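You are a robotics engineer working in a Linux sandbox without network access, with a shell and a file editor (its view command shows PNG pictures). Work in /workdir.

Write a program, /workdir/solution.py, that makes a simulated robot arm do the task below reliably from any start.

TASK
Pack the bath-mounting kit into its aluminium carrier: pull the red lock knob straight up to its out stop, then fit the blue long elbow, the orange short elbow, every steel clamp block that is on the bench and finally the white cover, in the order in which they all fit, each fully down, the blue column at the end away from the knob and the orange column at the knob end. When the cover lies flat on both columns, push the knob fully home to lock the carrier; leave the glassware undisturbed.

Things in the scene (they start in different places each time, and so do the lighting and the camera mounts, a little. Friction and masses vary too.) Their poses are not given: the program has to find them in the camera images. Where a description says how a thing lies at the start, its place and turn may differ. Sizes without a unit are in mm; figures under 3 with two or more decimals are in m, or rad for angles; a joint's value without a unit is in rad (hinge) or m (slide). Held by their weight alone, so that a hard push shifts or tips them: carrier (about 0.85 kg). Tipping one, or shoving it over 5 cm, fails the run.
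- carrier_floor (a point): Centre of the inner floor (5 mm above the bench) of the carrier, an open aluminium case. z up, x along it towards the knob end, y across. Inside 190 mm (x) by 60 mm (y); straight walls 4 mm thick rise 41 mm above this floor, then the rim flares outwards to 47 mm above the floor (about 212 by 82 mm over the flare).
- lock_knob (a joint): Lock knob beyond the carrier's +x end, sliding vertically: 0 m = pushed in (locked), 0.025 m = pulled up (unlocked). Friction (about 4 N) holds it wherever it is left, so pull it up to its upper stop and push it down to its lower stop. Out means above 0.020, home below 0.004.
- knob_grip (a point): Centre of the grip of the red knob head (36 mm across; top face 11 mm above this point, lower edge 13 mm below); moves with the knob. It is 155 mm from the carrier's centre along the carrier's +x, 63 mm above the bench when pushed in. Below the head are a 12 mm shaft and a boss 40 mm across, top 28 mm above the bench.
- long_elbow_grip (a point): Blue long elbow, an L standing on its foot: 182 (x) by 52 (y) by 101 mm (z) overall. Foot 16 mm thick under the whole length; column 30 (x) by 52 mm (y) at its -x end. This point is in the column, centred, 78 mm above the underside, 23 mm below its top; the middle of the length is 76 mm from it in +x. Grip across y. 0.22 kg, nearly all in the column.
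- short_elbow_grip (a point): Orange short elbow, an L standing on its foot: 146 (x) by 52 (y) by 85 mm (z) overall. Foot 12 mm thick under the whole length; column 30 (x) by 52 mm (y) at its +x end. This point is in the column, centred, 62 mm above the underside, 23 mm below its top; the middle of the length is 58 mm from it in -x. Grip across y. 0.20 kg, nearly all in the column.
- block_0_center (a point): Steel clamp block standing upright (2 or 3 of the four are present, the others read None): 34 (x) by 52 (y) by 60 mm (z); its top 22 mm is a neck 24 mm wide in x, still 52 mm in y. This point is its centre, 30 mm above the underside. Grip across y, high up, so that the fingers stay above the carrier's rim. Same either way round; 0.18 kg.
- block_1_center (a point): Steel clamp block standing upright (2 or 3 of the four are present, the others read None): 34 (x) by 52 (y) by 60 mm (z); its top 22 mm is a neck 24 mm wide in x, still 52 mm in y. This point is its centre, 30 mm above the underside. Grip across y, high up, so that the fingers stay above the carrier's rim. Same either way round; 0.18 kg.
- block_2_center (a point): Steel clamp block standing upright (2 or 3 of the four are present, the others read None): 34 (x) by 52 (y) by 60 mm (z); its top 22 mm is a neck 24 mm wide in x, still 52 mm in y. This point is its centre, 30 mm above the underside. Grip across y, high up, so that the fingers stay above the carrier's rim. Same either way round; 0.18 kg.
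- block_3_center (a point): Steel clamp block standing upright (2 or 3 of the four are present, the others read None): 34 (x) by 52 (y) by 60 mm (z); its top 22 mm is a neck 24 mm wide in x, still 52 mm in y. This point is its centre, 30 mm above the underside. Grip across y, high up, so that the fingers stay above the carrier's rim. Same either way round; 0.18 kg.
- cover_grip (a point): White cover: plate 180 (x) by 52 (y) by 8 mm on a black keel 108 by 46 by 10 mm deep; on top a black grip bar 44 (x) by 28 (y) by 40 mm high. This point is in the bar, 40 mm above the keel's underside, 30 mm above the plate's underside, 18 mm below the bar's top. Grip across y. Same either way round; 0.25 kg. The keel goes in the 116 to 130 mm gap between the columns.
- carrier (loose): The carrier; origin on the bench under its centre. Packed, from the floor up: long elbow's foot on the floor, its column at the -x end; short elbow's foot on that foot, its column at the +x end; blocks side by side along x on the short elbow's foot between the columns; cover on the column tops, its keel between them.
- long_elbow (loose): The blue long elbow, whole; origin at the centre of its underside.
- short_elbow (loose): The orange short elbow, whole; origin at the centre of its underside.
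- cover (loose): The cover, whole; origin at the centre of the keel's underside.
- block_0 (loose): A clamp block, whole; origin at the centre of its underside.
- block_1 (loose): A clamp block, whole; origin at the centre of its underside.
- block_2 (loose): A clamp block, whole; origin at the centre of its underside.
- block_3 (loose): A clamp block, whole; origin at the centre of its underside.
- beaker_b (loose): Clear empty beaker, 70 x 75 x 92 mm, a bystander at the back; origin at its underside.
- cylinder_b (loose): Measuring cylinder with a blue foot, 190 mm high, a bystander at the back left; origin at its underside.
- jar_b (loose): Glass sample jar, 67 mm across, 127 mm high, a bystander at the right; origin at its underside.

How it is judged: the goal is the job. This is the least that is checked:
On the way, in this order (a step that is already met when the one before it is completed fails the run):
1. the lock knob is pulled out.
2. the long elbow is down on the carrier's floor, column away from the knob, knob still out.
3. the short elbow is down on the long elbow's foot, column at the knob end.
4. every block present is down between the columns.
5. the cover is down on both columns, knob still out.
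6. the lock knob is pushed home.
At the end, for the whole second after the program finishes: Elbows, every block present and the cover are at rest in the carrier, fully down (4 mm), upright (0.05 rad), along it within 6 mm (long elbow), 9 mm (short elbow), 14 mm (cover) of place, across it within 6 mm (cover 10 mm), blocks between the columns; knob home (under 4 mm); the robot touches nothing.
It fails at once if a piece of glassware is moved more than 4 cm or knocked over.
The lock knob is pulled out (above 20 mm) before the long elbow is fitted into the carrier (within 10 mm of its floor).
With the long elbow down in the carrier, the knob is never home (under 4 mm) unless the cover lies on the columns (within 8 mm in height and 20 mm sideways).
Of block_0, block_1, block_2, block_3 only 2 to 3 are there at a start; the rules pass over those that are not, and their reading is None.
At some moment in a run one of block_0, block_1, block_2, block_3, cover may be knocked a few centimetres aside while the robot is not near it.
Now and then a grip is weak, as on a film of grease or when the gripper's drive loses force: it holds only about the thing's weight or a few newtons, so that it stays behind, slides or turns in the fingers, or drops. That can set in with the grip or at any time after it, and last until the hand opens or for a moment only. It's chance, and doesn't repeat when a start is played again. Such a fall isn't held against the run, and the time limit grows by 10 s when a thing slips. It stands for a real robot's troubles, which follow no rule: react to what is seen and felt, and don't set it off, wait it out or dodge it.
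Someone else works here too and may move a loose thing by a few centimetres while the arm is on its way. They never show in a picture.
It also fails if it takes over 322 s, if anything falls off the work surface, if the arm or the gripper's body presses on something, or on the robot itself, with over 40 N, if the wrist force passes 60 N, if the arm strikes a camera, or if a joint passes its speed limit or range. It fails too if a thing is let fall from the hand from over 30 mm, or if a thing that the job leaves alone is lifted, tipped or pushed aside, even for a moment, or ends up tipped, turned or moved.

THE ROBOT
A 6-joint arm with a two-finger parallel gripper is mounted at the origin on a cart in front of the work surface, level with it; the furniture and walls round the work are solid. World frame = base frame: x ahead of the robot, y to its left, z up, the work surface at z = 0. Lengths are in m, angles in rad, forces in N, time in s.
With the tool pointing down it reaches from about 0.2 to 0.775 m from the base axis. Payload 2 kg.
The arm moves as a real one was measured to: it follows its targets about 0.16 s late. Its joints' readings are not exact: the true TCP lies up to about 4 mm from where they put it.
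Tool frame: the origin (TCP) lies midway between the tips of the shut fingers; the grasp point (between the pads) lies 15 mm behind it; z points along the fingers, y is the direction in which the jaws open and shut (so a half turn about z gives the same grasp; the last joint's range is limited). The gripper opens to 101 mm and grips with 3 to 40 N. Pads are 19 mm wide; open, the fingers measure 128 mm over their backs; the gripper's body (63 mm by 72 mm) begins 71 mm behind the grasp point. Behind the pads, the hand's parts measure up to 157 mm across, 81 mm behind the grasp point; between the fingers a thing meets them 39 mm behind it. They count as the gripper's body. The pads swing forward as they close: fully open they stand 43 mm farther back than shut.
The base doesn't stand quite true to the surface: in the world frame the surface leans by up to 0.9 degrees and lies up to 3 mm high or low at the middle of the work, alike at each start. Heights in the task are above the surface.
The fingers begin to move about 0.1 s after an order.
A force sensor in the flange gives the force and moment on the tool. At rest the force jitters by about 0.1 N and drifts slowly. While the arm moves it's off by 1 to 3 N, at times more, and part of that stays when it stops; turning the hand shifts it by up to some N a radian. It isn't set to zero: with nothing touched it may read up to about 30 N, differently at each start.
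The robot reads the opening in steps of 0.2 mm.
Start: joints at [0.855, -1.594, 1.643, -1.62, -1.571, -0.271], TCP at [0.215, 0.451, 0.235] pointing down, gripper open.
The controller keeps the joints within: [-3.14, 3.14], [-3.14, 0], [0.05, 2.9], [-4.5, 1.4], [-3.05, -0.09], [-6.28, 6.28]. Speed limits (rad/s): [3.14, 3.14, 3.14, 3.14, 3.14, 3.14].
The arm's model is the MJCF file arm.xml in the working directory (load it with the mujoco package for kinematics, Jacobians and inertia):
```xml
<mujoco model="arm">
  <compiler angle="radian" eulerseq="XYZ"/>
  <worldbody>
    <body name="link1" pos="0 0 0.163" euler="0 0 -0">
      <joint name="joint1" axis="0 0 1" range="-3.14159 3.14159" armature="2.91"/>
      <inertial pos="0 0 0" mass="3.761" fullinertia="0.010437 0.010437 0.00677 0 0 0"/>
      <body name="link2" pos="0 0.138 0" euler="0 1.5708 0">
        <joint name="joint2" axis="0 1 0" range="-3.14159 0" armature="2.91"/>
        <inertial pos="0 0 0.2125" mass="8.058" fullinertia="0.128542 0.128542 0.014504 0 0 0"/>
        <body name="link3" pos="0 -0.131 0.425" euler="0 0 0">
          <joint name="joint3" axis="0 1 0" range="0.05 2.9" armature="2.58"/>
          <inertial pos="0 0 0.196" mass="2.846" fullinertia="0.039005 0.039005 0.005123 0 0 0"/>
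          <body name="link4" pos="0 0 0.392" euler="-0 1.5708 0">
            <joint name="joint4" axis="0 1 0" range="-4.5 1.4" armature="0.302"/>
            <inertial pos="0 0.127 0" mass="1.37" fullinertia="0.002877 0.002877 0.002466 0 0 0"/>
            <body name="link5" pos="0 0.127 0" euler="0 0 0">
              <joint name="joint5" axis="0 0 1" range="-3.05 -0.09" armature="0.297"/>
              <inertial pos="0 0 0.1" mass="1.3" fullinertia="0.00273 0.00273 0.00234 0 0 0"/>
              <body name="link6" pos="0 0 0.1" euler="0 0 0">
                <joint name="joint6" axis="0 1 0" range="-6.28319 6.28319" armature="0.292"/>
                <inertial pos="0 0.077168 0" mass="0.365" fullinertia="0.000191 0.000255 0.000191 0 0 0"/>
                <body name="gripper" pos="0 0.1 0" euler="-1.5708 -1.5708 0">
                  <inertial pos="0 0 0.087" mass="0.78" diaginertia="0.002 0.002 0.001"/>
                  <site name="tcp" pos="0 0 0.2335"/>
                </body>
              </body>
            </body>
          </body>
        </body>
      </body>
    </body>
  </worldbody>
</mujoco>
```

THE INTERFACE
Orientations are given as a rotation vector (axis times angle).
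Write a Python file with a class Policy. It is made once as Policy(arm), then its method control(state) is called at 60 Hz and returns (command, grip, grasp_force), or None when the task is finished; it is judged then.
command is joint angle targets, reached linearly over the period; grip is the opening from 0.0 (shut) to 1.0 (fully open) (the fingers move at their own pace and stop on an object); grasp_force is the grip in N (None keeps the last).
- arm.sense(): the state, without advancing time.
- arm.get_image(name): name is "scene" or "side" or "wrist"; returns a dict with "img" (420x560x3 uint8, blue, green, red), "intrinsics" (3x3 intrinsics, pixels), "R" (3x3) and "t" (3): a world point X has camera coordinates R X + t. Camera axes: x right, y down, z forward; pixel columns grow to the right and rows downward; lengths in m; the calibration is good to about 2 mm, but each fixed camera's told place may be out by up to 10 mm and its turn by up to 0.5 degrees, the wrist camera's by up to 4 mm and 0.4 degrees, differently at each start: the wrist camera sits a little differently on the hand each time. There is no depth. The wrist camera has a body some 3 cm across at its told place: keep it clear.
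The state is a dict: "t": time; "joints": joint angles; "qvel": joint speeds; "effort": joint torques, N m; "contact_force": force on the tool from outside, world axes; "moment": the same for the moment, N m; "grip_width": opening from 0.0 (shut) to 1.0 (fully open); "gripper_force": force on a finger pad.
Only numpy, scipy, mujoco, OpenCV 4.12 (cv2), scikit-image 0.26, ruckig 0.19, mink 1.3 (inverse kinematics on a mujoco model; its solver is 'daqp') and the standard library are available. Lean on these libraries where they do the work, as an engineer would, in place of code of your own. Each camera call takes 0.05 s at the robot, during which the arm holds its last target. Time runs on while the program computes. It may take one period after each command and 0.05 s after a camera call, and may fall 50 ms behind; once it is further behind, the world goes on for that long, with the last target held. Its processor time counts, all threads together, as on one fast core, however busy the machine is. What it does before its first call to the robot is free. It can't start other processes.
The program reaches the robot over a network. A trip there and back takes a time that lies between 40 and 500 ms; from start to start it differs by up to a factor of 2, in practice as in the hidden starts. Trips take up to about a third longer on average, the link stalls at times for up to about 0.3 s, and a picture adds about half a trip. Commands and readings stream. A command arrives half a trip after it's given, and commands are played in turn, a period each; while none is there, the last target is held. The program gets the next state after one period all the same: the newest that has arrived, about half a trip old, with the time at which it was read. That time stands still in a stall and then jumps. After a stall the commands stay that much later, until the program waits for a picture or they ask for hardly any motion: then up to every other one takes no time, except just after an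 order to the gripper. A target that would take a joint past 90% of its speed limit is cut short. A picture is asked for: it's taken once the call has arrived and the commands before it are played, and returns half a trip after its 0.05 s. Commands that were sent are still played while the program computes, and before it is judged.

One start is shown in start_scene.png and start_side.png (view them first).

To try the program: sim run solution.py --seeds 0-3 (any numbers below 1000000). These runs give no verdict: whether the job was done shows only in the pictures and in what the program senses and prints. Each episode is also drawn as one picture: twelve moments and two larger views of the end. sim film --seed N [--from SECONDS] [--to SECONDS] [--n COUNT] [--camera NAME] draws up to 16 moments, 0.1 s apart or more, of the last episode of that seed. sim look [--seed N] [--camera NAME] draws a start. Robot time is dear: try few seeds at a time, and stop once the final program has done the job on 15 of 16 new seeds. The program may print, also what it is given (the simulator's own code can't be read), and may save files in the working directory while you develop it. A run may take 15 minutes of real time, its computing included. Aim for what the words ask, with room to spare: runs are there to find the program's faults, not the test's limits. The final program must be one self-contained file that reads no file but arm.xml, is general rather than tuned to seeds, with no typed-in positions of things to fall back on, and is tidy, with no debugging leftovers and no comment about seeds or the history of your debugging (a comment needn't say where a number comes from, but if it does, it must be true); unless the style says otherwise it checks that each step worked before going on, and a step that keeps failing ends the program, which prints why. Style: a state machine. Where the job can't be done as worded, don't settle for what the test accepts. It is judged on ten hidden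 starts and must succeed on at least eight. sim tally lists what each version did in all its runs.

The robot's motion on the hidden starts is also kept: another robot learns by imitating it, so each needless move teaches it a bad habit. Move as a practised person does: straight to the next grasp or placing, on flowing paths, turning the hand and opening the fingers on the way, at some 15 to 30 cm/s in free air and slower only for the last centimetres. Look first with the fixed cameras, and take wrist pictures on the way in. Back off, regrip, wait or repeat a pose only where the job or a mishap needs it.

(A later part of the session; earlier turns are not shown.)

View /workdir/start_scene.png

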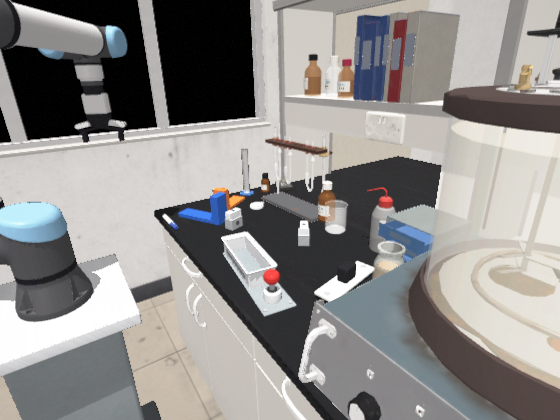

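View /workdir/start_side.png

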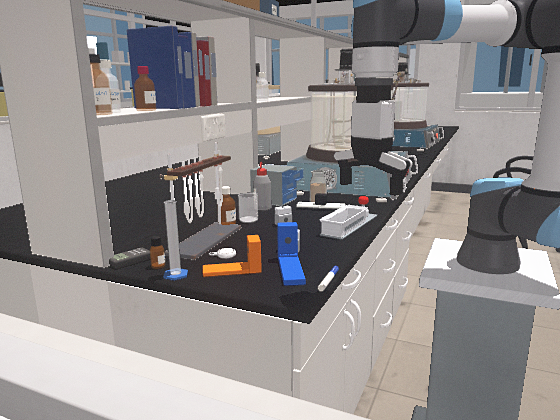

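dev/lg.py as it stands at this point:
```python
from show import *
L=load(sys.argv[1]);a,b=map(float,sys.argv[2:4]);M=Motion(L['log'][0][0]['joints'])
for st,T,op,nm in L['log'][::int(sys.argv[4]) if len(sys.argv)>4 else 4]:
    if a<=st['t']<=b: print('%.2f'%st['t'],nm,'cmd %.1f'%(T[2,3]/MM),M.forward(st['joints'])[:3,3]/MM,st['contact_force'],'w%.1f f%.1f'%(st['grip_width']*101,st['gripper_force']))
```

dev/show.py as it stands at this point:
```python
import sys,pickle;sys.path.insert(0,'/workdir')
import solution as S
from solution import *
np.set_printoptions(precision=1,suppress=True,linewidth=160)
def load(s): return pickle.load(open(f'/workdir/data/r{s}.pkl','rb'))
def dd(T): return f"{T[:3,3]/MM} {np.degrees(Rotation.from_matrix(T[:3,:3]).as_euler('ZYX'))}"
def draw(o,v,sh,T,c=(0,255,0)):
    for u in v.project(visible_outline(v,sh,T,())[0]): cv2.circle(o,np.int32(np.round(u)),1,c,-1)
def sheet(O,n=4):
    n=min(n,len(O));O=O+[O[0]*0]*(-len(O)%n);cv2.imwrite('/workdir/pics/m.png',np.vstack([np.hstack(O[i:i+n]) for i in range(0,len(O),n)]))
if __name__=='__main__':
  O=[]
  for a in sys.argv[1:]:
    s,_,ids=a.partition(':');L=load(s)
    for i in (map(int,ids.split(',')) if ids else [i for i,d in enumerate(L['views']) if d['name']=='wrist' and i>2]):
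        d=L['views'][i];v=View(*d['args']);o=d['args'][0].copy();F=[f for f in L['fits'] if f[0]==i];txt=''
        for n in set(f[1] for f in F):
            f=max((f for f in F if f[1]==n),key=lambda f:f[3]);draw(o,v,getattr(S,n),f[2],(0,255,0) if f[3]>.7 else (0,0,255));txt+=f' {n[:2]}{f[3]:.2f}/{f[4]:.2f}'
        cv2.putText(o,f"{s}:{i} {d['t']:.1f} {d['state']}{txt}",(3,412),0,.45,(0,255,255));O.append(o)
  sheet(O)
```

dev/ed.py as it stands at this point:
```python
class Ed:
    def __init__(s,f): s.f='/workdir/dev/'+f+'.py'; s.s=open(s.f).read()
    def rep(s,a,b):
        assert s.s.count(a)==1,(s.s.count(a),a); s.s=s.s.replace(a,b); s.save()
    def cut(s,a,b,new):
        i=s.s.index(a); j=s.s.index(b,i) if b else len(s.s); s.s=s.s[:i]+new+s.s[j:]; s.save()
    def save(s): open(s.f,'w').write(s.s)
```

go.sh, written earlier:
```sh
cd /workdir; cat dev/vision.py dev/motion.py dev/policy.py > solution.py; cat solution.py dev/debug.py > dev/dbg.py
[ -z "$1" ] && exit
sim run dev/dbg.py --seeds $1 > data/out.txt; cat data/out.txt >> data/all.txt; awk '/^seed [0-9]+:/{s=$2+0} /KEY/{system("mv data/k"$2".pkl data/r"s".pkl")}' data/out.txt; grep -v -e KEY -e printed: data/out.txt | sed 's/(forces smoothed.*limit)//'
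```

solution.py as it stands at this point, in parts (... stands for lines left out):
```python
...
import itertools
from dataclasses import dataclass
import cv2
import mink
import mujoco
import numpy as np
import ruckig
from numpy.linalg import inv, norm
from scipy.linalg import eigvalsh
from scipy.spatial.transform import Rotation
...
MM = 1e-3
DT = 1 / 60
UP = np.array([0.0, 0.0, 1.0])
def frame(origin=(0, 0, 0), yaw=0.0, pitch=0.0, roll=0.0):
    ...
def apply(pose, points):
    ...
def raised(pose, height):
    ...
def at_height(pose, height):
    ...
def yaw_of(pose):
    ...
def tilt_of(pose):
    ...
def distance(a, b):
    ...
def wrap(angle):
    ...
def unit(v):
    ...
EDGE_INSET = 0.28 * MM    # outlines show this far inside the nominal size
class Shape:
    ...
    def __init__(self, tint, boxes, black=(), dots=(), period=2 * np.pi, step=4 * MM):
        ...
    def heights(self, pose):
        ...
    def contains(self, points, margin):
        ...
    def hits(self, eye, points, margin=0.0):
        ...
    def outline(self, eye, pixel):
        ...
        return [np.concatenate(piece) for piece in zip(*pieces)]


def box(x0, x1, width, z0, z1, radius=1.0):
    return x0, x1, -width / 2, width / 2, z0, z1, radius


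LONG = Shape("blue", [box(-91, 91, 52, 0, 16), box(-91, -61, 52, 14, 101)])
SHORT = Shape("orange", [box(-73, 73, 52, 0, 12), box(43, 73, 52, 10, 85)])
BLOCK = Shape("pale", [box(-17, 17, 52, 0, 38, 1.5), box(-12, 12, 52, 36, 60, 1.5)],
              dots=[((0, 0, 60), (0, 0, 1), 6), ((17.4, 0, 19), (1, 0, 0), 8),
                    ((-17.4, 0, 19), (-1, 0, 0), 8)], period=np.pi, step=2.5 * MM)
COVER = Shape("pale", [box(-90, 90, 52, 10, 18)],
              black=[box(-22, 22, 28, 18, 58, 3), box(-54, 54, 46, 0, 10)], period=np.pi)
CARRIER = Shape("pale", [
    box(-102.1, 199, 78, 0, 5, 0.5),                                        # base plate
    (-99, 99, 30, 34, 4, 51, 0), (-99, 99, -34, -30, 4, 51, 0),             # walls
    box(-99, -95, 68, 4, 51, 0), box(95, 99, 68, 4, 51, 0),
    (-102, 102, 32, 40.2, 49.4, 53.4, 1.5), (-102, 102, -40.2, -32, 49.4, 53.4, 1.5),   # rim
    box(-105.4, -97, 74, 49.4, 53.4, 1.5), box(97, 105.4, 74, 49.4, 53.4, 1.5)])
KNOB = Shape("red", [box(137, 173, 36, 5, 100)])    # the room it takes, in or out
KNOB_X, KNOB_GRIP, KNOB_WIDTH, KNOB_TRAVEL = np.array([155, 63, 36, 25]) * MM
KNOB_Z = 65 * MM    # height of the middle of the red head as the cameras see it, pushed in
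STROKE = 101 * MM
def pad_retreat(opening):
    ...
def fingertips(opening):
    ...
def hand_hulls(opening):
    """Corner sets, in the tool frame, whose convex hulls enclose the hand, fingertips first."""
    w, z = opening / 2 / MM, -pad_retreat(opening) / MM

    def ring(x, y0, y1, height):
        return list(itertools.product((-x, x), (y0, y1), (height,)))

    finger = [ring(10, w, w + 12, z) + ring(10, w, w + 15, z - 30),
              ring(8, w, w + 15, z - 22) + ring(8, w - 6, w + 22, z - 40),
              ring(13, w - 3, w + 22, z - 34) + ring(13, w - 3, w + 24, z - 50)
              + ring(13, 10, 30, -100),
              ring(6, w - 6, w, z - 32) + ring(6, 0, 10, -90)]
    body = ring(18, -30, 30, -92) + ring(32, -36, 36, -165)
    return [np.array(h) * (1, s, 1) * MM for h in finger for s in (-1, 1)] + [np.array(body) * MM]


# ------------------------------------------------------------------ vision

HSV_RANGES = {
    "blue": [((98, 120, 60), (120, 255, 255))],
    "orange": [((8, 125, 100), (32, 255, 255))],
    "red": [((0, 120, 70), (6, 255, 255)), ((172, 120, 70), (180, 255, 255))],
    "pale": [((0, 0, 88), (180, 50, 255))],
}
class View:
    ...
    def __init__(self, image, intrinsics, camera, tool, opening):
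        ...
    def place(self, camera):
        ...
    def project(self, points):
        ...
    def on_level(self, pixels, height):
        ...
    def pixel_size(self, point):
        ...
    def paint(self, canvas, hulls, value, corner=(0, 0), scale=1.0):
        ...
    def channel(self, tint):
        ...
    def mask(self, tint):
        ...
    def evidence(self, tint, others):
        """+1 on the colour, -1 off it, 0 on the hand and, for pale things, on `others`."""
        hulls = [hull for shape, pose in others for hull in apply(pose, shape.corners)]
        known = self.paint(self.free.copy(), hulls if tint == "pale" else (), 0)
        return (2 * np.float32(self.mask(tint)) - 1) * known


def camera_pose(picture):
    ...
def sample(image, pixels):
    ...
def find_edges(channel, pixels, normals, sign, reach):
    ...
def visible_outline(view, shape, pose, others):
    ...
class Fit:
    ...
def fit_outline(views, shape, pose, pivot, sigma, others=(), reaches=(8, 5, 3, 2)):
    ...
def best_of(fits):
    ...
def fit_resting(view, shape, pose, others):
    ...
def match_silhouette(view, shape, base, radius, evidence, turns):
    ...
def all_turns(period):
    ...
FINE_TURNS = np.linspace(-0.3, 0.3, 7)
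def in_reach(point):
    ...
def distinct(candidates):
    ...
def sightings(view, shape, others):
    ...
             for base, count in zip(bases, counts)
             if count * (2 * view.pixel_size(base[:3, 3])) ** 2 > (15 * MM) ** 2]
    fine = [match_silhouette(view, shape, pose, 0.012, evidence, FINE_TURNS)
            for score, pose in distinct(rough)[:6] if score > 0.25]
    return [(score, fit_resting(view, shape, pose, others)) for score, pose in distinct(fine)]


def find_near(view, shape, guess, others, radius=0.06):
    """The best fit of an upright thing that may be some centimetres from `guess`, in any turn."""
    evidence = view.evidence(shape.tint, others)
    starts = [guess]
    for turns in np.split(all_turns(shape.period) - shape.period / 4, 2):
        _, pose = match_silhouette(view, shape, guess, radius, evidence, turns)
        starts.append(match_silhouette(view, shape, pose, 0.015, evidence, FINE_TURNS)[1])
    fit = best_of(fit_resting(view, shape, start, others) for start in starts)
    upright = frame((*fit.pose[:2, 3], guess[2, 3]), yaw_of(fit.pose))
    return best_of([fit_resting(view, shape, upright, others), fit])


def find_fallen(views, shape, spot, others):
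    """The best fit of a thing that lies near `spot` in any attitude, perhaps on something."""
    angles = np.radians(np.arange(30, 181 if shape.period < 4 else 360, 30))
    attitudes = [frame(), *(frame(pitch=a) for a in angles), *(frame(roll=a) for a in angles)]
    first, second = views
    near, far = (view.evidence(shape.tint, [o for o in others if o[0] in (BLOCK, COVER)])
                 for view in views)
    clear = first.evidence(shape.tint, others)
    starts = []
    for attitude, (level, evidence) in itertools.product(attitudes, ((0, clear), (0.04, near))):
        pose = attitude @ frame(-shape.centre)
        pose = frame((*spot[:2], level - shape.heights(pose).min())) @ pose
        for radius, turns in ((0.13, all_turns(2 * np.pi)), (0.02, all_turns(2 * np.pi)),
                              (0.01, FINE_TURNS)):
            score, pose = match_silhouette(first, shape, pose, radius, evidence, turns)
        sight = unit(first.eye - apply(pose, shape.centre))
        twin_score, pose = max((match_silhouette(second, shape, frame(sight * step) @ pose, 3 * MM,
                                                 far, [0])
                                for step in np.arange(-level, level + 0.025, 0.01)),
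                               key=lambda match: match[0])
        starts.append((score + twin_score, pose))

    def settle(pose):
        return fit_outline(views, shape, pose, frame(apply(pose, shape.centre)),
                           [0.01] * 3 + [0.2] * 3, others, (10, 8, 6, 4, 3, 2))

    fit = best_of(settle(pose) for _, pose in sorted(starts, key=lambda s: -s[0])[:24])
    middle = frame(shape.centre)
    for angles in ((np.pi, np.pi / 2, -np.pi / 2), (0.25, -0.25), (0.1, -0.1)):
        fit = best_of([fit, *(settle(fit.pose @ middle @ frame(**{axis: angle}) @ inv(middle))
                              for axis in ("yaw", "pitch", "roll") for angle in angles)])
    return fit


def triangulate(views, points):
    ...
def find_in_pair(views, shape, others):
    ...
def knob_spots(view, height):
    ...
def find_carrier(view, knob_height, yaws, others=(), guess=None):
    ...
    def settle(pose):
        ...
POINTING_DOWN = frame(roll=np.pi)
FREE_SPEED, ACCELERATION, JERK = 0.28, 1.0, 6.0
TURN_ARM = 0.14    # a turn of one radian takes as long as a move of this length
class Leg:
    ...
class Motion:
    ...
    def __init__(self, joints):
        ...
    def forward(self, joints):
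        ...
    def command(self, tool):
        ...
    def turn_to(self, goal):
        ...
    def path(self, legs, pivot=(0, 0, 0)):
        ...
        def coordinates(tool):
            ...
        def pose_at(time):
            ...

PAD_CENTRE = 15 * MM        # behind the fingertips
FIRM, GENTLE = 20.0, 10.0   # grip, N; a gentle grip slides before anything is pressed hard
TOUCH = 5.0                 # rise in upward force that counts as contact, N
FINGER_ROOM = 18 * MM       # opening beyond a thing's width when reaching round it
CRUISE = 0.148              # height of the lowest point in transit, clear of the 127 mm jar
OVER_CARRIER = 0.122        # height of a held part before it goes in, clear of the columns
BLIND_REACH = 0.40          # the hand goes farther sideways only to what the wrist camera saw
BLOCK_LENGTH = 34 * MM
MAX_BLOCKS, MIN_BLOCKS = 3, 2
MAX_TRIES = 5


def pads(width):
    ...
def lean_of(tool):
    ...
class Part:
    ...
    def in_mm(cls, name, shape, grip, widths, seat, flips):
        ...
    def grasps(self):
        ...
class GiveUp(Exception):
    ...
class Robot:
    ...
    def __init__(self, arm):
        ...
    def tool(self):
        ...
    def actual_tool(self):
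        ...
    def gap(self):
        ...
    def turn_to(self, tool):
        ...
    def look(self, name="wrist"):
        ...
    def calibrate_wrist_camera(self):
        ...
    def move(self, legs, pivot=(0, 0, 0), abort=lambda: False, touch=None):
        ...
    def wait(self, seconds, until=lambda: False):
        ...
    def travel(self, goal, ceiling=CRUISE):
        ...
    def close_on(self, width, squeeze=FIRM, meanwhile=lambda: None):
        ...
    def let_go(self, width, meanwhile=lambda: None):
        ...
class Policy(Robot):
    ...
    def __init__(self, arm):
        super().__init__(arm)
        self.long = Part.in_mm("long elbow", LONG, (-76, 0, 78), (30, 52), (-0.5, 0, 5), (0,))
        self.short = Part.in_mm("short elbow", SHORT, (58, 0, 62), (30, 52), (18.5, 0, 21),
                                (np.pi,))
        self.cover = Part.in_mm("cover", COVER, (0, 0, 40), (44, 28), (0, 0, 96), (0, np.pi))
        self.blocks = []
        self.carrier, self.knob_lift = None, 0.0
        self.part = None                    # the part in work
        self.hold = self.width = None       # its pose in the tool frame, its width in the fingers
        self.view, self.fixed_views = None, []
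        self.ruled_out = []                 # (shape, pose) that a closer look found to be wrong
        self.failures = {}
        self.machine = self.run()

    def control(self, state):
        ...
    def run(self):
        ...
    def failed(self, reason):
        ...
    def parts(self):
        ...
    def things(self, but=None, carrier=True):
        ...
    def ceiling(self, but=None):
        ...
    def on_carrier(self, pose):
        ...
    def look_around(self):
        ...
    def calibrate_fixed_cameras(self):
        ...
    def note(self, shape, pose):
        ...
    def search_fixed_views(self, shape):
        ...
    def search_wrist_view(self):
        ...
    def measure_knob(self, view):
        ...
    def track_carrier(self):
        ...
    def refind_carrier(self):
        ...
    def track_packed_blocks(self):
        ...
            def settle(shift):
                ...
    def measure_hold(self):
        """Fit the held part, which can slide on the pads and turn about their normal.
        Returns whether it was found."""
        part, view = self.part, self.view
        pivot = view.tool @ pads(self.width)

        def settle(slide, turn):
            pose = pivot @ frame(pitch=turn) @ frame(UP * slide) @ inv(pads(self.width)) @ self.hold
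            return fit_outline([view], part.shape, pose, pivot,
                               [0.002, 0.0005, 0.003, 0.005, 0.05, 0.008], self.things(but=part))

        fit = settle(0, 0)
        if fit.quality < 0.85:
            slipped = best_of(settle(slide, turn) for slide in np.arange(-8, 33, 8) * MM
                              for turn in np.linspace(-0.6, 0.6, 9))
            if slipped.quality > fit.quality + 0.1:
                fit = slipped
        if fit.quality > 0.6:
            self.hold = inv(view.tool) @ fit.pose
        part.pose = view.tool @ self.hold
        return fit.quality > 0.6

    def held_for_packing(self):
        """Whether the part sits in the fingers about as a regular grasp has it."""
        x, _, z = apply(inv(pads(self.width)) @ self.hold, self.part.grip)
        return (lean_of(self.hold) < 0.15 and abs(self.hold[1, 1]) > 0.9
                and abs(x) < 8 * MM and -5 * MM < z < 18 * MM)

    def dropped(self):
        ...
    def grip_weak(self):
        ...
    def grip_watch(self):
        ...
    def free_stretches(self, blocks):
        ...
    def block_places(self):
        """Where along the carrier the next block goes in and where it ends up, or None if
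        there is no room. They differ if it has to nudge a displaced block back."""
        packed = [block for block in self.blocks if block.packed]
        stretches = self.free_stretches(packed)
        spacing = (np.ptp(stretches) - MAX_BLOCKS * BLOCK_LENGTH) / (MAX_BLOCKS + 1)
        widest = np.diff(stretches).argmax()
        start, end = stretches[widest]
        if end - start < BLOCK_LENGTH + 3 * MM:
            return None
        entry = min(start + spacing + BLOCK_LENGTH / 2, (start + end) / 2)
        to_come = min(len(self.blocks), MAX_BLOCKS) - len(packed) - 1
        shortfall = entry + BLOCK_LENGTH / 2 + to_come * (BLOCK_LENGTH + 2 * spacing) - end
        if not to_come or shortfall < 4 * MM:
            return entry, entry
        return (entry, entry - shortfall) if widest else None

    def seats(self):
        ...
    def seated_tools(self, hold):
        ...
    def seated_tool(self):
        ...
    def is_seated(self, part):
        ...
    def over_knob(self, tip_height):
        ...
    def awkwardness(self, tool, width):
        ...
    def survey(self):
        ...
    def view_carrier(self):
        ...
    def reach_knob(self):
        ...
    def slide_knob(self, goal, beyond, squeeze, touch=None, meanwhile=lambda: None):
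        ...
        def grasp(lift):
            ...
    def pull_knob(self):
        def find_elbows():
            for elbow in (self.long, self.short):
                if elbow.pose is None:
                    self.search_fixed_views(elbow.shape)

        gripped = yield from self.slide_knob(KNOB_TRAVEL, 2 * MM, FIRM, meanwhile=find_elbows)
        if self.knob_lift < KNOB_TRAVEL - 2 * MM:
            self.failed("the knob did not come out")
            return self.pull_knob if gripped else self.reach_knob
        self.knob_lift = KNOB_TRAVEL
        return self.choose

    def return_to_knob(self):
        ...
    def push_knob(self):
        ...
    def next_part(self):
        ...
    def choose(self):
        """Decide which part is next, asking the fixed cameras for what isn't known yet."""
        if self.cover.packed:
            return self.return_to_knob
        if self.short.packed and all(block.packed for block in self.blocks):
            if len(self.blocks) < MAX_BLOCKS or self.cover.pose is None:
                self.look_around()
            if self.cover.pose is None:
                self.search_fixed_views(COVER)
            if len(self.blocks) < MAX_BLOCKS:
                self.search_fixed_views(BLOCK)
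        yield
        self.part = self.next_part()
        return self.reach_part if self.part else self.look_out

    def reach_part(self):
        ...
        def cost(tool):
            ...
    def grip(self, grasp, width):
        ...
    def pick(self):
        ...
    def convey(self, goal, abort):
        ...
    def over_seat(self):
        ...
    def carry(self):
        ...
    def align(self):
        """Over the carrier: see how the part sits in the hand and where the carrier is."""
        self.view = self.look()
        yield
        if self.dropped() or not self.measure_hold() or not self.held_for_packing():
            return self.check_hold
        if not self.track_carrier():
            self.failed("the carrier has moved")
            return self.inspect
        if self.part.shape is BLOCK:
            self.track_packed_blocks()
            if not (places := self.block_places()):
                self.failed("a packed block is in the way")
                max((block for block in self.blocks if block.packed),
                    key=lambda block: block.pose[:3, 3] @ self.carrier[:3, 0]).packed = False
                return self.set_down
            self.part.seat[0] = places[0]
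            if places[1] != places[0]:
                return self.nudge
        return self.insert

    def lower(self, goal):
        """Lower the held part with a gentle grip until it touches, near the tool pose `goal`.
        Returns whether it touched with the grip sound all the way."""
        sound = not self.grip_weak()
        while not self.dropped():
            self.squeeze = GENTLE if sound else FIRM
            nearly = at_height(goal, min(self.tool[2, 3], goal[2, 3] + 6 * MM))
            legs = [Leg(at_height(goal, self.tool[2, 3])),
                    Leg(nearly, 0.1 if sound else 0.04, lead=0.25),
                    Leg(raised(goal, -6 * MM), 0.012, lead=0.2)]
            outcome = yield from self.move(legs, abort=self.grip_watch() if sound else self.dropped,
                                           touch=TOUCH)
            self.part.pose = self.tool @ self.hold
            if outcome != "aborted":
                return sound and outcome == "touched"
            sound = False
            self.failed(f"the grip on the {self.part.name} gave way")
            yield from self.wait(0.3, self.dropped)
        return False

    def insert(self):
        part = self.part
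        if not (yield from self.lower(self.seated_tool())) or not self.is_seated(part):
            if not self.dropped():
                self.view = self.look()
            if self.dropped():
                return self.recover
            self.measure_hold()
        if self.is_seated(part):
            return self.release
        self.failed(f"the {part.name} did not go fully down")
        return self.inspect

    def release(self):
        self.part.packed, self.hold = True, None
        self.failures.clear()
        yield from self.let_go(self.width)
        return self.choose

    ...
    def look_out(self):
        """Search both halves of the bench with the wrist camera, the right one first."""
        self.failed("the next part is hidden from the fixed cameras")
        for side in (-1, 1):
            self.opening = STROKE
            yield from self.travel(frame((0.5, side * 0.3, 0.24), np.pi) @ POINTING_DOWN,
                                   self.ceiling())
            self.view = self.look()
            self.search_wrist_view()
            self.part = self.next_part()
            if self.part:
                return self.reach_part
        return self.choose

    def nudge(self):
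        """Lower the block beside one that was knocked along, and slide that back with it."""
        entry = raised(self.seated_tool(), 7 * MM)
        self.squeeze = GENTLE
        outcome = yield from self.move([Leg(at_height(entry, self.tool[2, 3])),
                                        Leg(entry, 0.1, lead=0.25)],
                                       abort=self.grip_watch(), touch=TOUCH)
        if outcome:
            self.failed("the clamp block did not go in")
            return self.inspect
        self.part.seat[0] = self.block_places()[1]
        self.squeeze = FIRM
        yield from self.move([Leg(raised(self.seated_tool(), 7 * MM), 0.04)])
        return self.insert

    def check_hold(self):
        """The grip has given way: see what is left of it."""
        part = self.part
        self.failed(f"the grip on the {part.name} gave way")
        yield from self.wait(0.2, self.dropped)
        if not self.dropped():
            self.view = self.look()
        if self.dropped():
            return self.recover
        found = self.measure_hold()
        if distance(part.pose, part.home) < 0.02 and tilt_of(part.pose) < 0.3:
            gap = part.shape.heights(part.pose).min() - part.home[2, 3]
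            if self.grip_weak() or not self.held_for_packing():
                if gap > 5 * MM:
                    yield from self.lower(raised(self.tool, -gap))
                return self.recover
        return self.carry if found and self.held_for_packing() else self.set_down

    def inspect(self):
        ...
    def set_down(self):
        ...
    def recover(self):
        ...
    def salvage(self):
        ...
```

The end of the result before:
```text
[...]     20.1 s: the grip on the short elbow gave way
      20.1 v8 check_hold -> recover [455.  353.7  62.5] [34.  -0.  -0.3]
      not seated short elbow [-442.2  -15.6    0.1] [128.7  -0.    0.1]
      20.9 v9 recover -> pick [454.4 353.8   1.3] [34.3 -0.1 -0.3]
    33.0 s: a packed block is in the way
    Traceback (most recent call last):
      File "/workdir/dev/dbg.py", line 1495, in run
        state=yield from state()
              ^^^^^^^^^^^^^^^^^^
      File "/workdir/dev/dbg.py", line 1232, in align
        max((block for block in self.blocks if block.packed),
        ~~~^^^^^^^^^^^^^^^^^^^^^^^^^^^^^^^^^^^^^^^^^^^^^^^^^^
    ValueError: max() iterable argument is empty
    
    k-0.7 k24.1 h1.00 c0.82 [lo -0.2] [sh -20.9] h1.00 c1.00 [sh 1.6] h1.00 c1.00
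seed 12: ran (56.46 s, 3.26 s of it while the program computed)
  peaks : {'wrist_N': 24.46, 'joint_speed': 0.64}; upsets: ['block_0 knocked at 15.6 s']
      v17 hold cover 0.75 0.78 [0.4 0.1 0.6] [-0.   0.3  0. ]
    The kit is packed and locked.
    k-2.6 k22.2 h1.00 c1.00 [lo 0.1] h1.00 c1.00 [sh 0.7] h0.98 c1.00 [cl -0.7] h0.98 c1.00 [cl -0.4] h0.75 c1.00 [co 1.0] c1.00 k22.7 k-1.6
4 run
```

```bash
cd /workdir; python dev/lg.py 7 9.7 13.3 8; sim film --seed 7 --from 12.5 --to 15.9 --n 8 --camera side; python dev/show.py 7:6,7,8 9:22,23,24 13:12 12:17; python - <<'E'
import sys;sys.path.insert(0,'dev')
from show import *
for s in (13,9):
  L=load(s)
  for i,d in enumerate(L['views']):
    if i>7: print(i,d['name'],d['t'],d['state'],[(n[:2],tuple((P[:2,3]/MM).astype(int).tolist()),int(pk)) for n,P,pk,c in d['parts'] if P is not None])
E
```

View /workdir/pics/m.png

```text
9.79 pick cmd 62.5 [ 394.2 -440.    62.7] [-1.3 -4.1  0.7] w52.3 f0.4
9.92 carry cmd 64.9 [ 394.2 -440.1   62.8] [ 0.3 -3.8  4.8] w51.7 f22.1
10.06 carry cmd 80.5 [ 394.2 -440.    63. ] [ 1.7 -4.9 -1.2] w51.7 f21.5
10.19 carry cmd 112.1 [ 394.  -439.6   68. ] [ 1.1 -5.1 -3.4] w51.7 f21.4
10.32 carry cmd 149.3 [ 394.  -439.7   85. ] [ 1.1 -4.9 -4. ] w51.7 f21.4
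10.46 carry cmd 182.2 [ 394.3 -440.1  117.9] [ 2.1 -5.4 -2.3] w51.7 f21.4
10.58 carry cmd 199.8 [ 394.4 -440.1  151.2] [ 1.6 -5.1 -0.9] w51.7 f21.4
10.72 carry cmd 203.0 [ 392.6 -434.4  182.6] [ 0.6 -6.  -0.3] w51.7 f21.4
10.86 carry cmd 203.0 [ 387.5 -415.   197.7] [ 1.2 -6.9 -0. ] w51.7 f21.4
10.98 carry cmd 203.0 [ 381.2 -384.3  202. ] [ 2.6 -6.2 -2. ] w51.7 f21.4
11.12 carry cmd 203.0 [ 375.9 -345.1  203.1] [ 1.2 -5.6 -3.3] w51.7 f21.4
11.25 carry cmd 203.0 [ 373.5 -303.4  203.3] [-0.2 -7.7 -1.1] w51.7 f21.4
11.37 carry cmd 203.0 [ 374.1 -266.2  203.2] [ 0.4 -7.2 -2.9] w51.7 f21.4
11.37 carry cmd 203.0 [ 374.1 -266.2  203.2] [ 0.4 -7.2 -2.9] w51.7 f21.4
11.66 carry cmd 203.0 [ 379.9 -203.5  203.1] [ 0.7 -7.6 -1.7] w51.7 f21.4
11.79 carry cmd 203.0 [ 381.3 -194.5  202.7] [ -0.5 -11.5  -3.3] w51.7 f21.4
11.93 carry cmd 202.9 [ 389.  -163.6  202.8] [ 0.6 -9.8 -1.8] w51.7 f21.4
12.06 carry cmd 198.5 [ 400.8 -125.7  202.9] [-0.7 -8.8 -2.8] w51.7 f21.4
12.18 carry cmd 186.8 [414.3 -90.6 202.9] [-1.4 -8.4 -2.2] w51.7 f21.4
12.32 carry cmd 180.1 [431.9 -53.5 202.9] [-2.1 -8.4 -2.1] w51.7 f21.4
picture: /workdir/pics/part_1_7.png
8 wrist 18.2333 reach_part [('lo', (436, -87), 1), ('sh', (455, 353), 0)]
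9 wrist 20.875 recover [('lo', (436, -87), 1), ('sh', (455, 353), 0)]
10 wrist 25.3583 align [('lo', (436, -87), 1), ('sh', (437, -55), 0)]
11 scene 27.6917 choose [('lo', (436, -87), 1), ('sh', (435, -106), 1)]
12 side 27.8417 choose [('lo', (436, -87), 1), ('sh', (435, -106), 1)]
13 wrist 29.9917 reach_part [('lo', (436, -87), 1), ('sh', (435, -106), 1), ('cl', (661, 16), 0), ('cl', (616, -180), 0), ('cl', (528, -223), 0)]
14 wrist 32.9833 align [('lo', (436, -87), 1), ('sh', (435, -106), 1), ('cl', (661, 16), 0), ('cl', (616, -180), 0), ('cl', (444, -98), 0)]
8 wrist 16.8083 reach_part [('lo', (455, 19), 1), ('sh', (552, 311), 0), ('cl', (618, 1), 0)]
9 wrist 21.0417 align [('lo', (455, 19), 1), ('sh', (460, 12), 0), ('cl', (618, 1), 0)]
10 wrist 24.4833 reach_part [('lo', (455, 19), 1), ('sh', (456, 0), 1), ('cl', (618, 1), 0)]
11 wrist 27.6417 align [('lo', (455, 19), 1), ('sh', (456, 0), 1), ('cl', (467, 52), 0)]
12 wrist 30.1 insert [('lo', (455, 19), 1), ('sh', (456, 0), 1), ('cl', (450, 58), 0)]
13 scene 30.55 choose [('lo', (455, 19), 1), ('sh', (456, 0), 1), ('cl', (450, 56), 1)]
14 side 30.75 choose [('lo', (455, 19), 1), ('sh', (456, 0), 1), ('cl', (450, 56), 1)]
15 wrist 33.5583 reach_part [('lo', (455, 19), 1), ('sh', (456, 0), 1), ('co', (429, -440), 0), ('cl', (450, 56), 1), ('cl', (525, -320), 0), ('cl', (561, -104), 0)]
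16 wrist 35.6667 check_hold [('lo', (455, 19), 1), ('sh', (456, 0), 1), ('co', (429, -440), 0), ('cl', (450, 56), 1), ('cl', (525, -320), 0), ('cl', (555, -109), 0)]
17 wrist 36.3833 recover [('lo', (455, 19), 1), ('sh', (456, 0), 1), ('co', (429, -440), 0), ('cl', (450, 56), 1), ('cl', (525, -320), 0), ('cl', (555, -109), 0)]
18 wrist 39.5167 align [('lo', (455, 19), 1), ('sh', (456, 0), 1), ('co', (429, -440), 0), ('cl', (450, 56), 1), ('cl', (525, -320), 0), ('cl', (468, 1), 0)]
19 wrist 43.725 reach_part [('lo', (455, 19), 1), ('sh', (456, 0), 1), ('co', (429, -440), 0), ('cl', (450, 58), 1), ('cl', (525, -320), 0), ('cl', (454, 19), 1)]
20 wrist 47.3333 align [('lo', (455, 19), 1), ('sh', (456, 0), 1), ('co', (429, -440), 0), ('cl', (450, 58), 1), ('cl', (463, -38), 0), ('cl', (454, 19), 1)]
21 wrist 51.7917 reach_part [('lo', (455, 19), 1), ('sh', (456, 0), 1), ('co', (429, -440), 0), ('cl', (450, 58), 1), ('cl', (459, -19), 1), ('cl', (454, 19), 1)]
22 wrist 52.225 recover [('lo', (455, 19), 1), ('sh', (456, 0), 1), ('co', (429, -440), 0), ('cl', (450, 58), 1), ('cl', (459, -19), 1), ('cl', (454, 19), 1)]
23 wrist 53.025 recover [('lo', (455, 19), 1), ('sh', (456, 0), 1), ('co', (429, -440), 0), ('cl', (450, 58), 1), ('cl', (459, -19), 1), ('cl', (454, 19), 1)]
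24 wrist 54.0667 recover [('lo', (455, 19), 1), ('sh', (456, 0), 1), ('co', (429, -440), 0), ('cl', (450, 58), 1), ('cl', (459, -19), 1), ('cl', (454, 19), 1)]
25 scene 55.6333 choose [('lo', (455, 19), 1), ('sh', (456, 0), 1), ('cl', (450, 58), 1), ('cl', (459, -19), 1), ('cl', (454, 19), 1)]
26 side 55.8417 choose [('lo', (455, 19), 1), ('sh', (456, 0), 1), ('cl', (450, 58), 1), ('cl', (459, -19), 1), ('cl', (454, 19), 1)]
27 wrist 57.4167 reach_part [('lo', (455, 19), 1), ('sh', (456, 0), 1), ('co', (369, -364), 0), ('cl', (450, 58), 1), ('cl', (459, -19), 1), ('cl', (454, 19), 1)]
28 wrist 61.6667 align [('lo', (455, 19), 1), ('sh', (456, 0), 1), ('co', (441, -39), 0), ('cl', (450, 58), 1), ('cl', (459, -19), 1), ('cl', (454, 19), 1)]
29 wrist 64.2167 return_to_knob [('lo', (455, 19), 1), ('sh', (456, 0), 1), ('co', (454, 19), 1), ('cl', (450, 58), 1), ('cl', (459, -19), 1), ('cl', (454, 19), 1)]
30 wrist 65.6333 push_knob [('lo', (455, 19), 1), ('sh', (456, 0), 1), ('co', (454, 19), 1), ('cl', (450, 58), 1), ('cl', (459, -19), 1), ('cl', (454, 19), 1)]
31 wrist 67.2417 push_knob [('lo', (455, 19), 1), ('sh', (456, 0), 1), ('co', (454, 19), 1), ('cl', (450, 58), 1), ('cl', (459, -19), 1), ('cl', (454, 19), 1)]
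```

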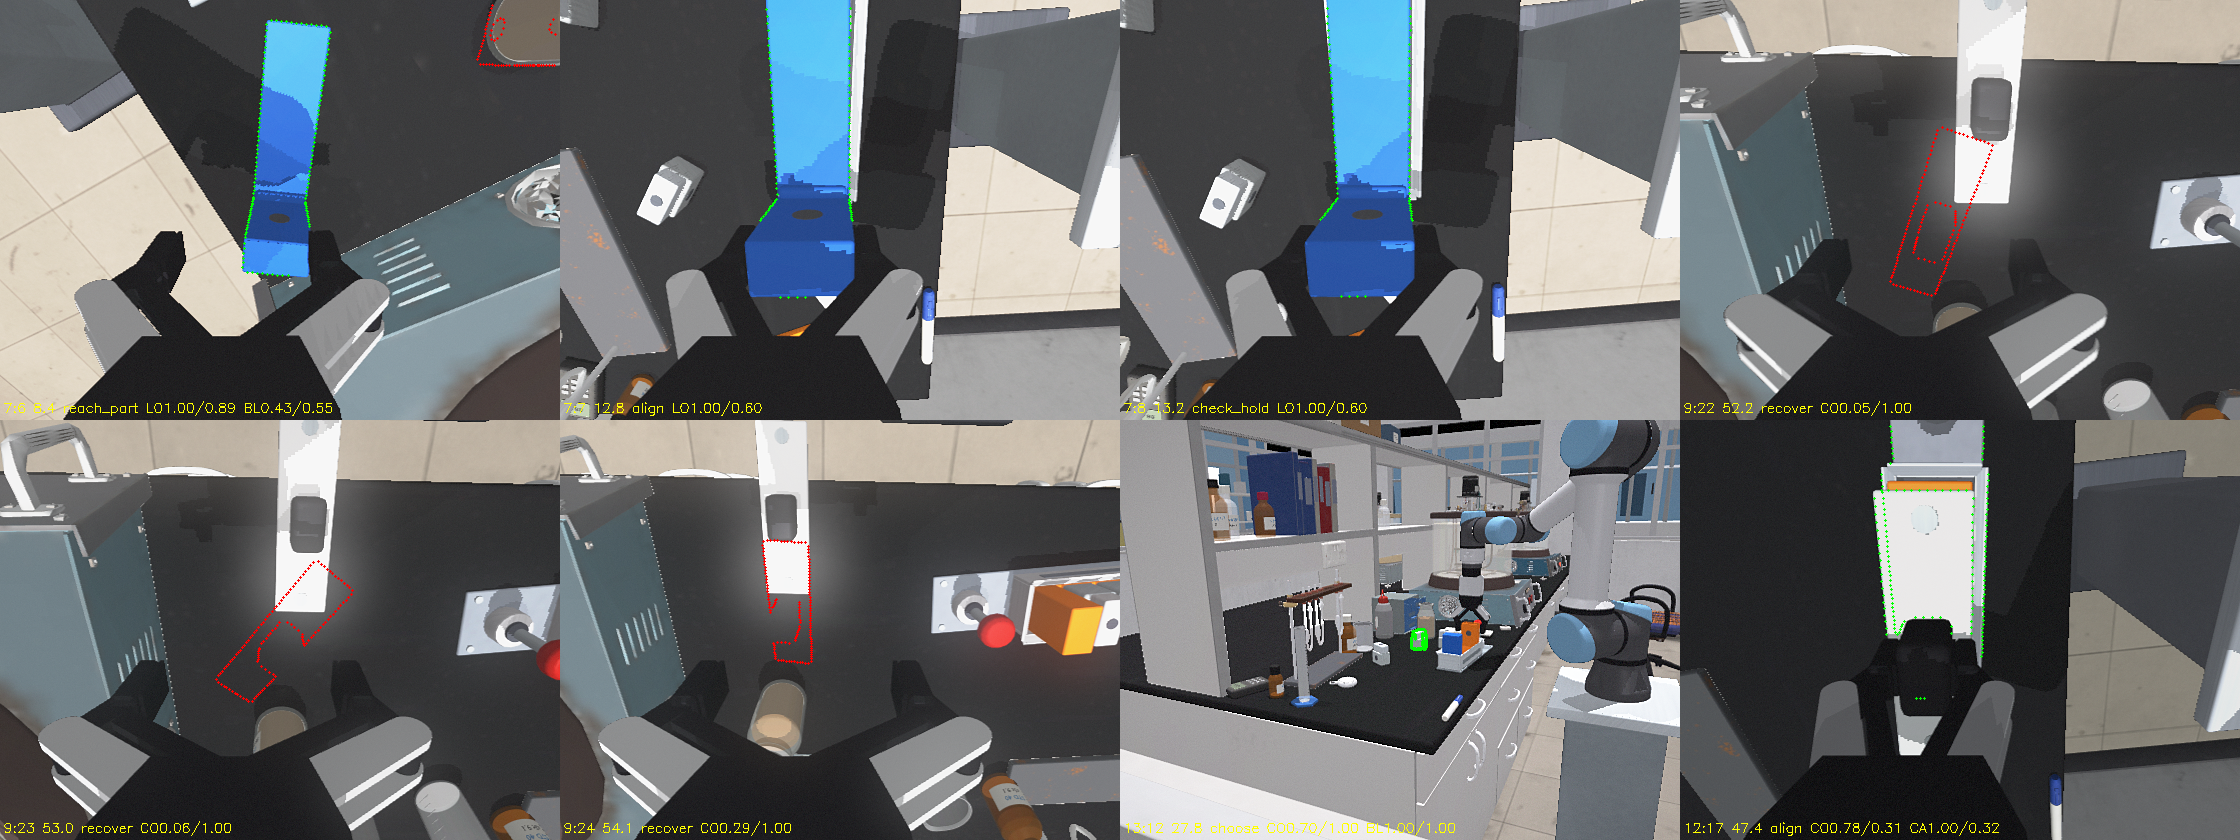

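View /workdir/pics/part_1_7.png

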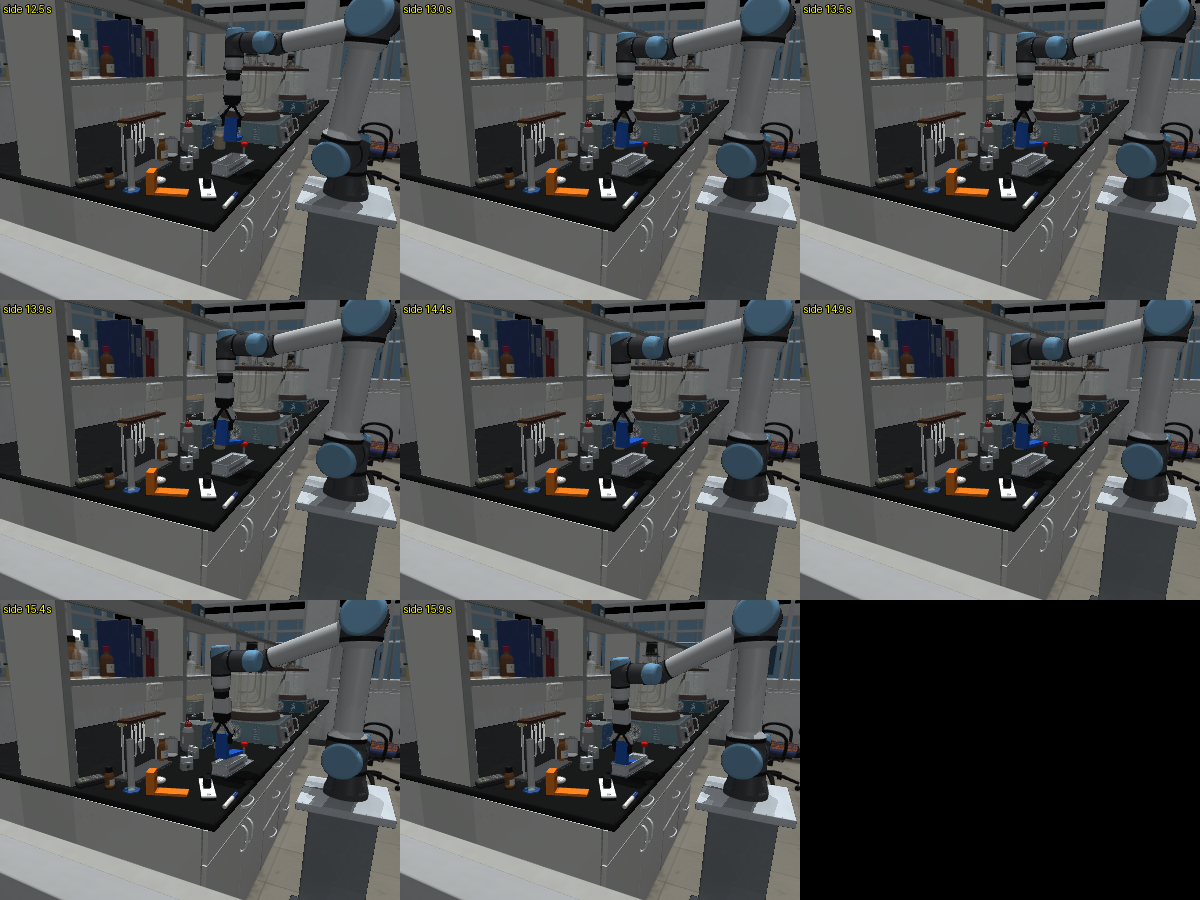

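```bash
cd /workdir/dev; python - <<'E'
from show import *
for s in (4,5,9,12):
  L=load(s)
  for d in L['views']:
    if d['state']=='align' and 'elbow' in d['part']:
        sh,x=(LONG,-.061) if 'long' in d['part'] else (SHORT,.043);v=View(*d['args']);T=v.tool@d['hold']
        g=np.mgrid[x:x+1,-.018:.018:.0002,.025:.08:.0002].reshape(3,-1).T;c=sample(v.channel(sh.tint),v.project(apply(T,g)).reshape(180,-1,2)).ravel();m=c<(np.median(c)+np.percentile(c,3))/2
        print(s,d['part'],g[m].mean(0)/MM,2*g[m].std(0)/MM)
E
```

```text
4 long elbow [-61.    0.   59.7] [0.  9.1 9.2]
4 short elbow [43.  -0.3 54.4] [0.  9.2 9.3]
5 long elbow [-61.    0.1  59.4] [0.  9.1 9.8]
5 short elbow [43.   0.2 54.3] [0.  9.  9.7]
9 long elbow [-61.    0.   60.1] [0.  9.1 9.4]
9 short elbow [43.   0.2 54.7] [0.  9.  9.6]
12 long elbow [-61.   -0.   59.5] [0.  9.1 9.3]
12 short elbow [43.   0.1 54.5] [0.  9.1 9.7]
```

```bash
cd /workdir/dev; python - <<'E'
from ed import Ed
v=Ed('vision')
v.rep("box(-91, -61, 52, 14, 101)])","box(-91, -61, 52, 14, 101)],\n             dots=[((-61, 0, 59.7), (1, 0, 0), 9.2)])")
v.rep("box(43, 73, 52, 10, 85)])","box(43, 73, 52, 10, 85)],\n              dots=[((43, 0, 54.5), (-1, 0, 0), 9.2)])")
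v.rep('''    "pale": [((0, 0, 88), (180, 50, 255))],''','''    "pale": [((0, 0, 0), (180, 50, 255))],''')
v.rep('''        return (2 * np.float32(self.mask(tint)) - 1) * known
''','''        share = np.float32(self.mask(tint))
        if tint == "pale":
            share *= np.clip((self.channel(tint) - self.bench_level()) / 90, 0, 1)
        return (2 * share - 1) * known

    def bench_level(self):
        """The brightness of the black bench."""
        grid = np.mgrid[0.33:0.78:0.02, -0.5:0.5:0.02, 0:1].reshape(3, -1).T
        pixels = self.project(grid[in_reach(grid)])
        levels = sample(self.channel("pale"), pixels)[sample(self.free, pixels) > 0.9]
        return float(np.percentile(levels, 40)) if len(levels) else 50.0
''')
v.cut("def find_near","def find_fallen",'''def find_near(view, shape, guess, others):
    """The best fit of an upright thing that may be some centimetres from `guess`, in any turn."""
    evidence = view.evidence(shape.tint, others)
    fit = fit_resting(view, shape, guess, others)
    for radius in (0.05, 0.13):
        for turns in np.split(all_turns(shape.period) - shape.period / 4, 2):
            _, pose = match_silhouette(view, shape, guess, radius, evidence, turns)
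            _, pose = match_silhouette(view, shape, pose, 0.02, evidence, 2 * FINE_TURNS)
            _, pose = match_silhouette(view, shape, pose, 0.01, evidence, FINE_TURNS[2:5])
            fit = best_of([fit, fit_resting(view, shape, pose, others)])
        level = frame((*fit.pose[:2, 3], guess[2, 3]), yaw_of(fit.pose))
        fit = best_of([fit_resting(view, shape, level, others), fit])
        if fit.quality > 0.8:
            break
    return fit


''')
p=Ed('policy')
p.rep("        shortfall = entry + BLOCK_LENGTH / 2 + to_come * (BLOCK_LENGTH + 2 * spacing) - end","        shortfall = entry + BLOCK_LENGTH / 2 + to_come * (BLOCK_LENGTH + spacing) + spacing - end")
p.rep("        if fit.quality < 0.85:\n            slipped","        if fit.quality < (0.7 if distance(fit.pose, view.tool @ self.hold) < 2 * MM else 0.9):\n            slipped")
p.rep("lean_of(self.hold) < 0.15","lean_of(self.hold) < 0.06")
p.rep("(-76, 0, 78)","(-76, 0, 80)");p.rep("(58, 0, 62)","(58, 0, 64)")
p.cut("    def lower(self","            outcome = yield from self.move(legs, abort=self.grip_watch() if",'''    def lower(self, goal, snug=0.02):
        """Lower the held part with a gentle grip until it touches, near the tool pose `goal`,
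        slowly over the last `snug` metres, where it could catch on something.
        Returns whether it touched with the grip sound all the way."""
        def above(height):
            return at_height(goal, min(self.tool[2, 3], goal[2, 3] + height))

        sound = not self.grip_weak()
        while not self.dropped():
            self.squeeze = GENTLE if sound else FIRM
            legs = [Leg(above(np.inf)), Leg(above(snug), 0.15 if sound else SNUG_SPEED, lead=0.25),
                    Leg(above(4 * MM), SNUG_SPEED, lead=0.22), Leg(above(-8 * MM), 0.012, lead=0.14)]
''')
p.rep("BLIND_REACH = ","SNUG_SPEED = 0.05           # slow enough to stop before a caught part is pushed into the palm\nBLIND_REACH = ")
p.rep("        if not (yield from self.lower(self.seated_tool())) or not self.is_seated(part):","""        snug = {BLOCK: 0.075, COVER: 0.02}.get(part.shape, 0.06 - part.seat[2])
        if not (yield from self.lower(self.seated_tool(), snug)) or not self.is_seated(part):""")
p.rep("Leg(entry, 0.1, lead=0.25)","Leg(entry, SNUG_SPEED, lead=0.25)")
p.rep("        yield from self.let_go(self.width)\n        return self.choose","        yield from self.let_go(self.width, meanwhile=self.search_wrist_view)\n        return self.choose")
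p.cut("        if self.short.packed and all(block.packed","        yield\n        self.part = self.next_part()",'''        if self.short.packed and all(block.packed for block in self.blocks):
            more_blocks = len(self.blocks) < MAX_BLOCKS
            if more_blocks or self.cover.pose is None:
                self.look_around()
            if more_blocks:
                self.search_fixed_views(BLOCK)
            if self.next_part() is None:
                self.search_fixed_views(COVER)
        elif self.next_part() is None:
            self.look_around()
            self.search_fixed_views(SHORT if self.long.packed else LONG)
''')
p.rep('''        if self.dropped() or not self.measure_hold() or not self.held_for_packing():
            return self.check_hold
''','''        if self.dropped():
            return self.check_hold
        if not self.measure_hold() or not self.held_for_packing():
            self.failed(f"the {self.part.name} has shifted in the fingers")
            return self.set_down
''')
p.rep('''        def find_elbows():
''','''        def find_elbows():
            self.search_wrist_view()
''')
E
cd ..; bash dev/go.sh 7,9,13-18 | grep -v drawn
```

```text
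seed 7: ran (55.13 s, 3.18 s of it while the program computed)
  peaks : {'wrist_N': 24.22, 'joint_speed': 0.75}; upsets: ['block_1 knocked at 32.3 s']
      not seated clamp block [-39.   0.  38.] [180.   0.   0.]
      v12 hold clamp block 0.95 0.95 [ 1.2 -0.1 -3.2] [-0.   0.5  0. ]
    The kit is packed and locked.
    k-3.2 k21.5 h0.98 c1.00 [lo -0.4] h1.00 c1.00 [sh 0.3] h0.96 c1.00 [cl 5.0] h0.95 [cl 0.7] h0.95 c1.00 [cl -1.6] h0.85 c1.00 [co 1.2] c1.00 k21.7 k-2.1
seed 9: ran (63.53 s, 4.0 s of it while the program computed)
  peaks : {'wrist_N': 25.71, 'joint_speed': 0.61}; upsets: ['long_elbow was moved 22 mm at 8.7 s', 'cover knocked at 40.4 s']
    The kit is packed and locked.
    k0.0 k24.7 h0.99 c0.73 [lo -0.6] h0.85 c1.00 [sh 2.6] h0.89 c0.97 [cl -1.6] h0.98 c1.00 [cl 0.2] h0.96 c1.00 [cl -1.3] h0.97 c1.00 [co 1.3] c1.00 k23.5 k0.3
seed 13: ran (73.53 s, 4.72 s of it while the program computed)
  peaks : {'wrist_N': 26.13, 'joint_speed': 0.61}; upsets: ['long_elbow was moved 32 mm at 2.0 s', 'block_0 knocked at 52.7 s']
    35.9 s: the grip on the clamp block gave way
      v13 hold clamp block 0.30 1.00 [  0.1   0.3 -15.6] [ 0.  -0.9  0. ]
      36.3 v13 check_hold -> recover [ 615.  -179.2    8.8] [-7.6 -1.  -0. ]
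      not seated clamp block [ 77.  184.7   1.8] [87.   0.1  0.2]
      36.9 v14 recover -> pick [ 615.4 -179.2    6.9] [-7.3 -0.2 -0.1]
    51.6 s: the next part is hidden from the fixed cameras
      56.2 v21 look_out -> choose None
    57.1 s: the next part is hidden from the fixed cameras
      59.9 v24 look_out -> reach_part [ 508.1 -406.8    5.1] [ 2.9 -0.1 -0. ]
    The kit is packed and locked.
    k-0.7 k24.1 h1.00 c0.82 [lo 0.0] h1.00 c1.00 [sh 1.3] h0.97 c1.00 [cl -1.5] h0.30 [cl -31.2] h0.98 c1.00 [cl 0.5] h0.89 c1.00 [cl 2.0] h1.00 c0.98 [co 2.1] c1.00 k23.5 k-0.2
seed 14: ran (62.47 s, 2.88 s of it while the program computed)
  peaks : {'wrist_N': 23.71, 'joint_speed': 0.64}; upsets: ['cover knocked at 49.1 s']
      v7 hold long elbow 0.84 1.00 [-4.6 -0.  -7.8] [0.  2.6 0. ]
      not seated long elbow [-0.5  0.  10.1] [-0.  0.  0.]
      v8 hold long elbow 1.00 1.00 [ 0.9  0.2 -3.1] [-0.  -0.1  0.1]
    The kit is packed and locked.
    k-1.1 k23.4 h0.84 c1.00 [lo 5.1] h1.00 [lo 0.9] h1.00 c1.00 [sh 1.0] h0.92 c1.00 [cl -0.4] h0.96 c1.00 [cl 0.5] h0.96 c1.00 [cl -0.1] h1.00 c1.00 [co 2.0] c1.00 k23.9 k-0.5
seed 15: stopped at 27.77 s: the arm or the gripper's body pressed on something with over 40 N (gripper body on short_elbow_c1) (27.77 s, 2.12 s of it while the program computed)
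  peaks : {'wrist_N': 54.09, 'joint_speed': 0.64}
      not seated short elbow [18.7  0.1 49.3] [-0.  0.  0.]
      v10 hold short elbow 1.00 1.00 [ 4.3  0.3 -7.3] [-0.2 -4.4 -0. ]
      not seated short elbow [22.7  0.8 38.5] [-0.2 -4.4  0.1]
    23.6 s: the short elbow did not go fully down
      25.1 v11 inspect -> set_down [ 559.8 -101.8  186.4] [-99.1  -5.5   0.1]
    27.6 s: the grip on the short elbow gave way
seed 16: ran (55.63 s, 3.34 s of it while the program computed)
  peaks : {'wrist_N': 22.79, 'joint_speed': 0.62}; upsets: ['long_elbow was moved 20 mm at 2.3 s']
    The kit is packed and locked.
    k-2.0 k22.7 h0.99 c1.00 [lo 0.3] h1.00 c1.00 [sh 0.8] h1.00 c0.97 [cl -1.6] h0.98 c1.00 [cl 0.7] h0.96 c1.00 [co 2.2] c1.00 k22.5 k-1.5
seed 17: ran (57.19 s, 4.21 s of it while the program computed)
  peaks : {'wrist_N': 25.03, 'joint_speed': 0.72}; upsets: ['block_1 knocked at 43.6 s']
    The kit is packed and locked.
    k-2.0 k22.8 h1.00 c1.00 [lo 0.4] h1.00 c1.00 [sh 1.8] h0.98 c1.00 [cl -0.5] h1.00 c1.00 [cl -2.1] h0.73 c1.00 [co 1.0] c1.00 k22.1 k-1.4
seed 18: ran (61.35 s, 2.96 s of it while the program computed)
  peaks : {'wrist_N': 22.41, 'joint_speed': 0.65}; upsets: ['long_elbow was moved 35 mm at 7.8 s', 'block_1 knocked at 8.0 s']
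    The kit is packed and locked.
    k-2.3 k22.6 h1.00 c1.00 [lo 0.0] h1.00 c1.00 [sh 1.2] h1.00 c1.00 [cl -0.1] h1.00 c1.00 [cl -1.4] h0.98 c1.00 [cl -1.3] h1.00 c1.00 [co 1.3] c1.00 k22.0 k-1.9
8 run
```

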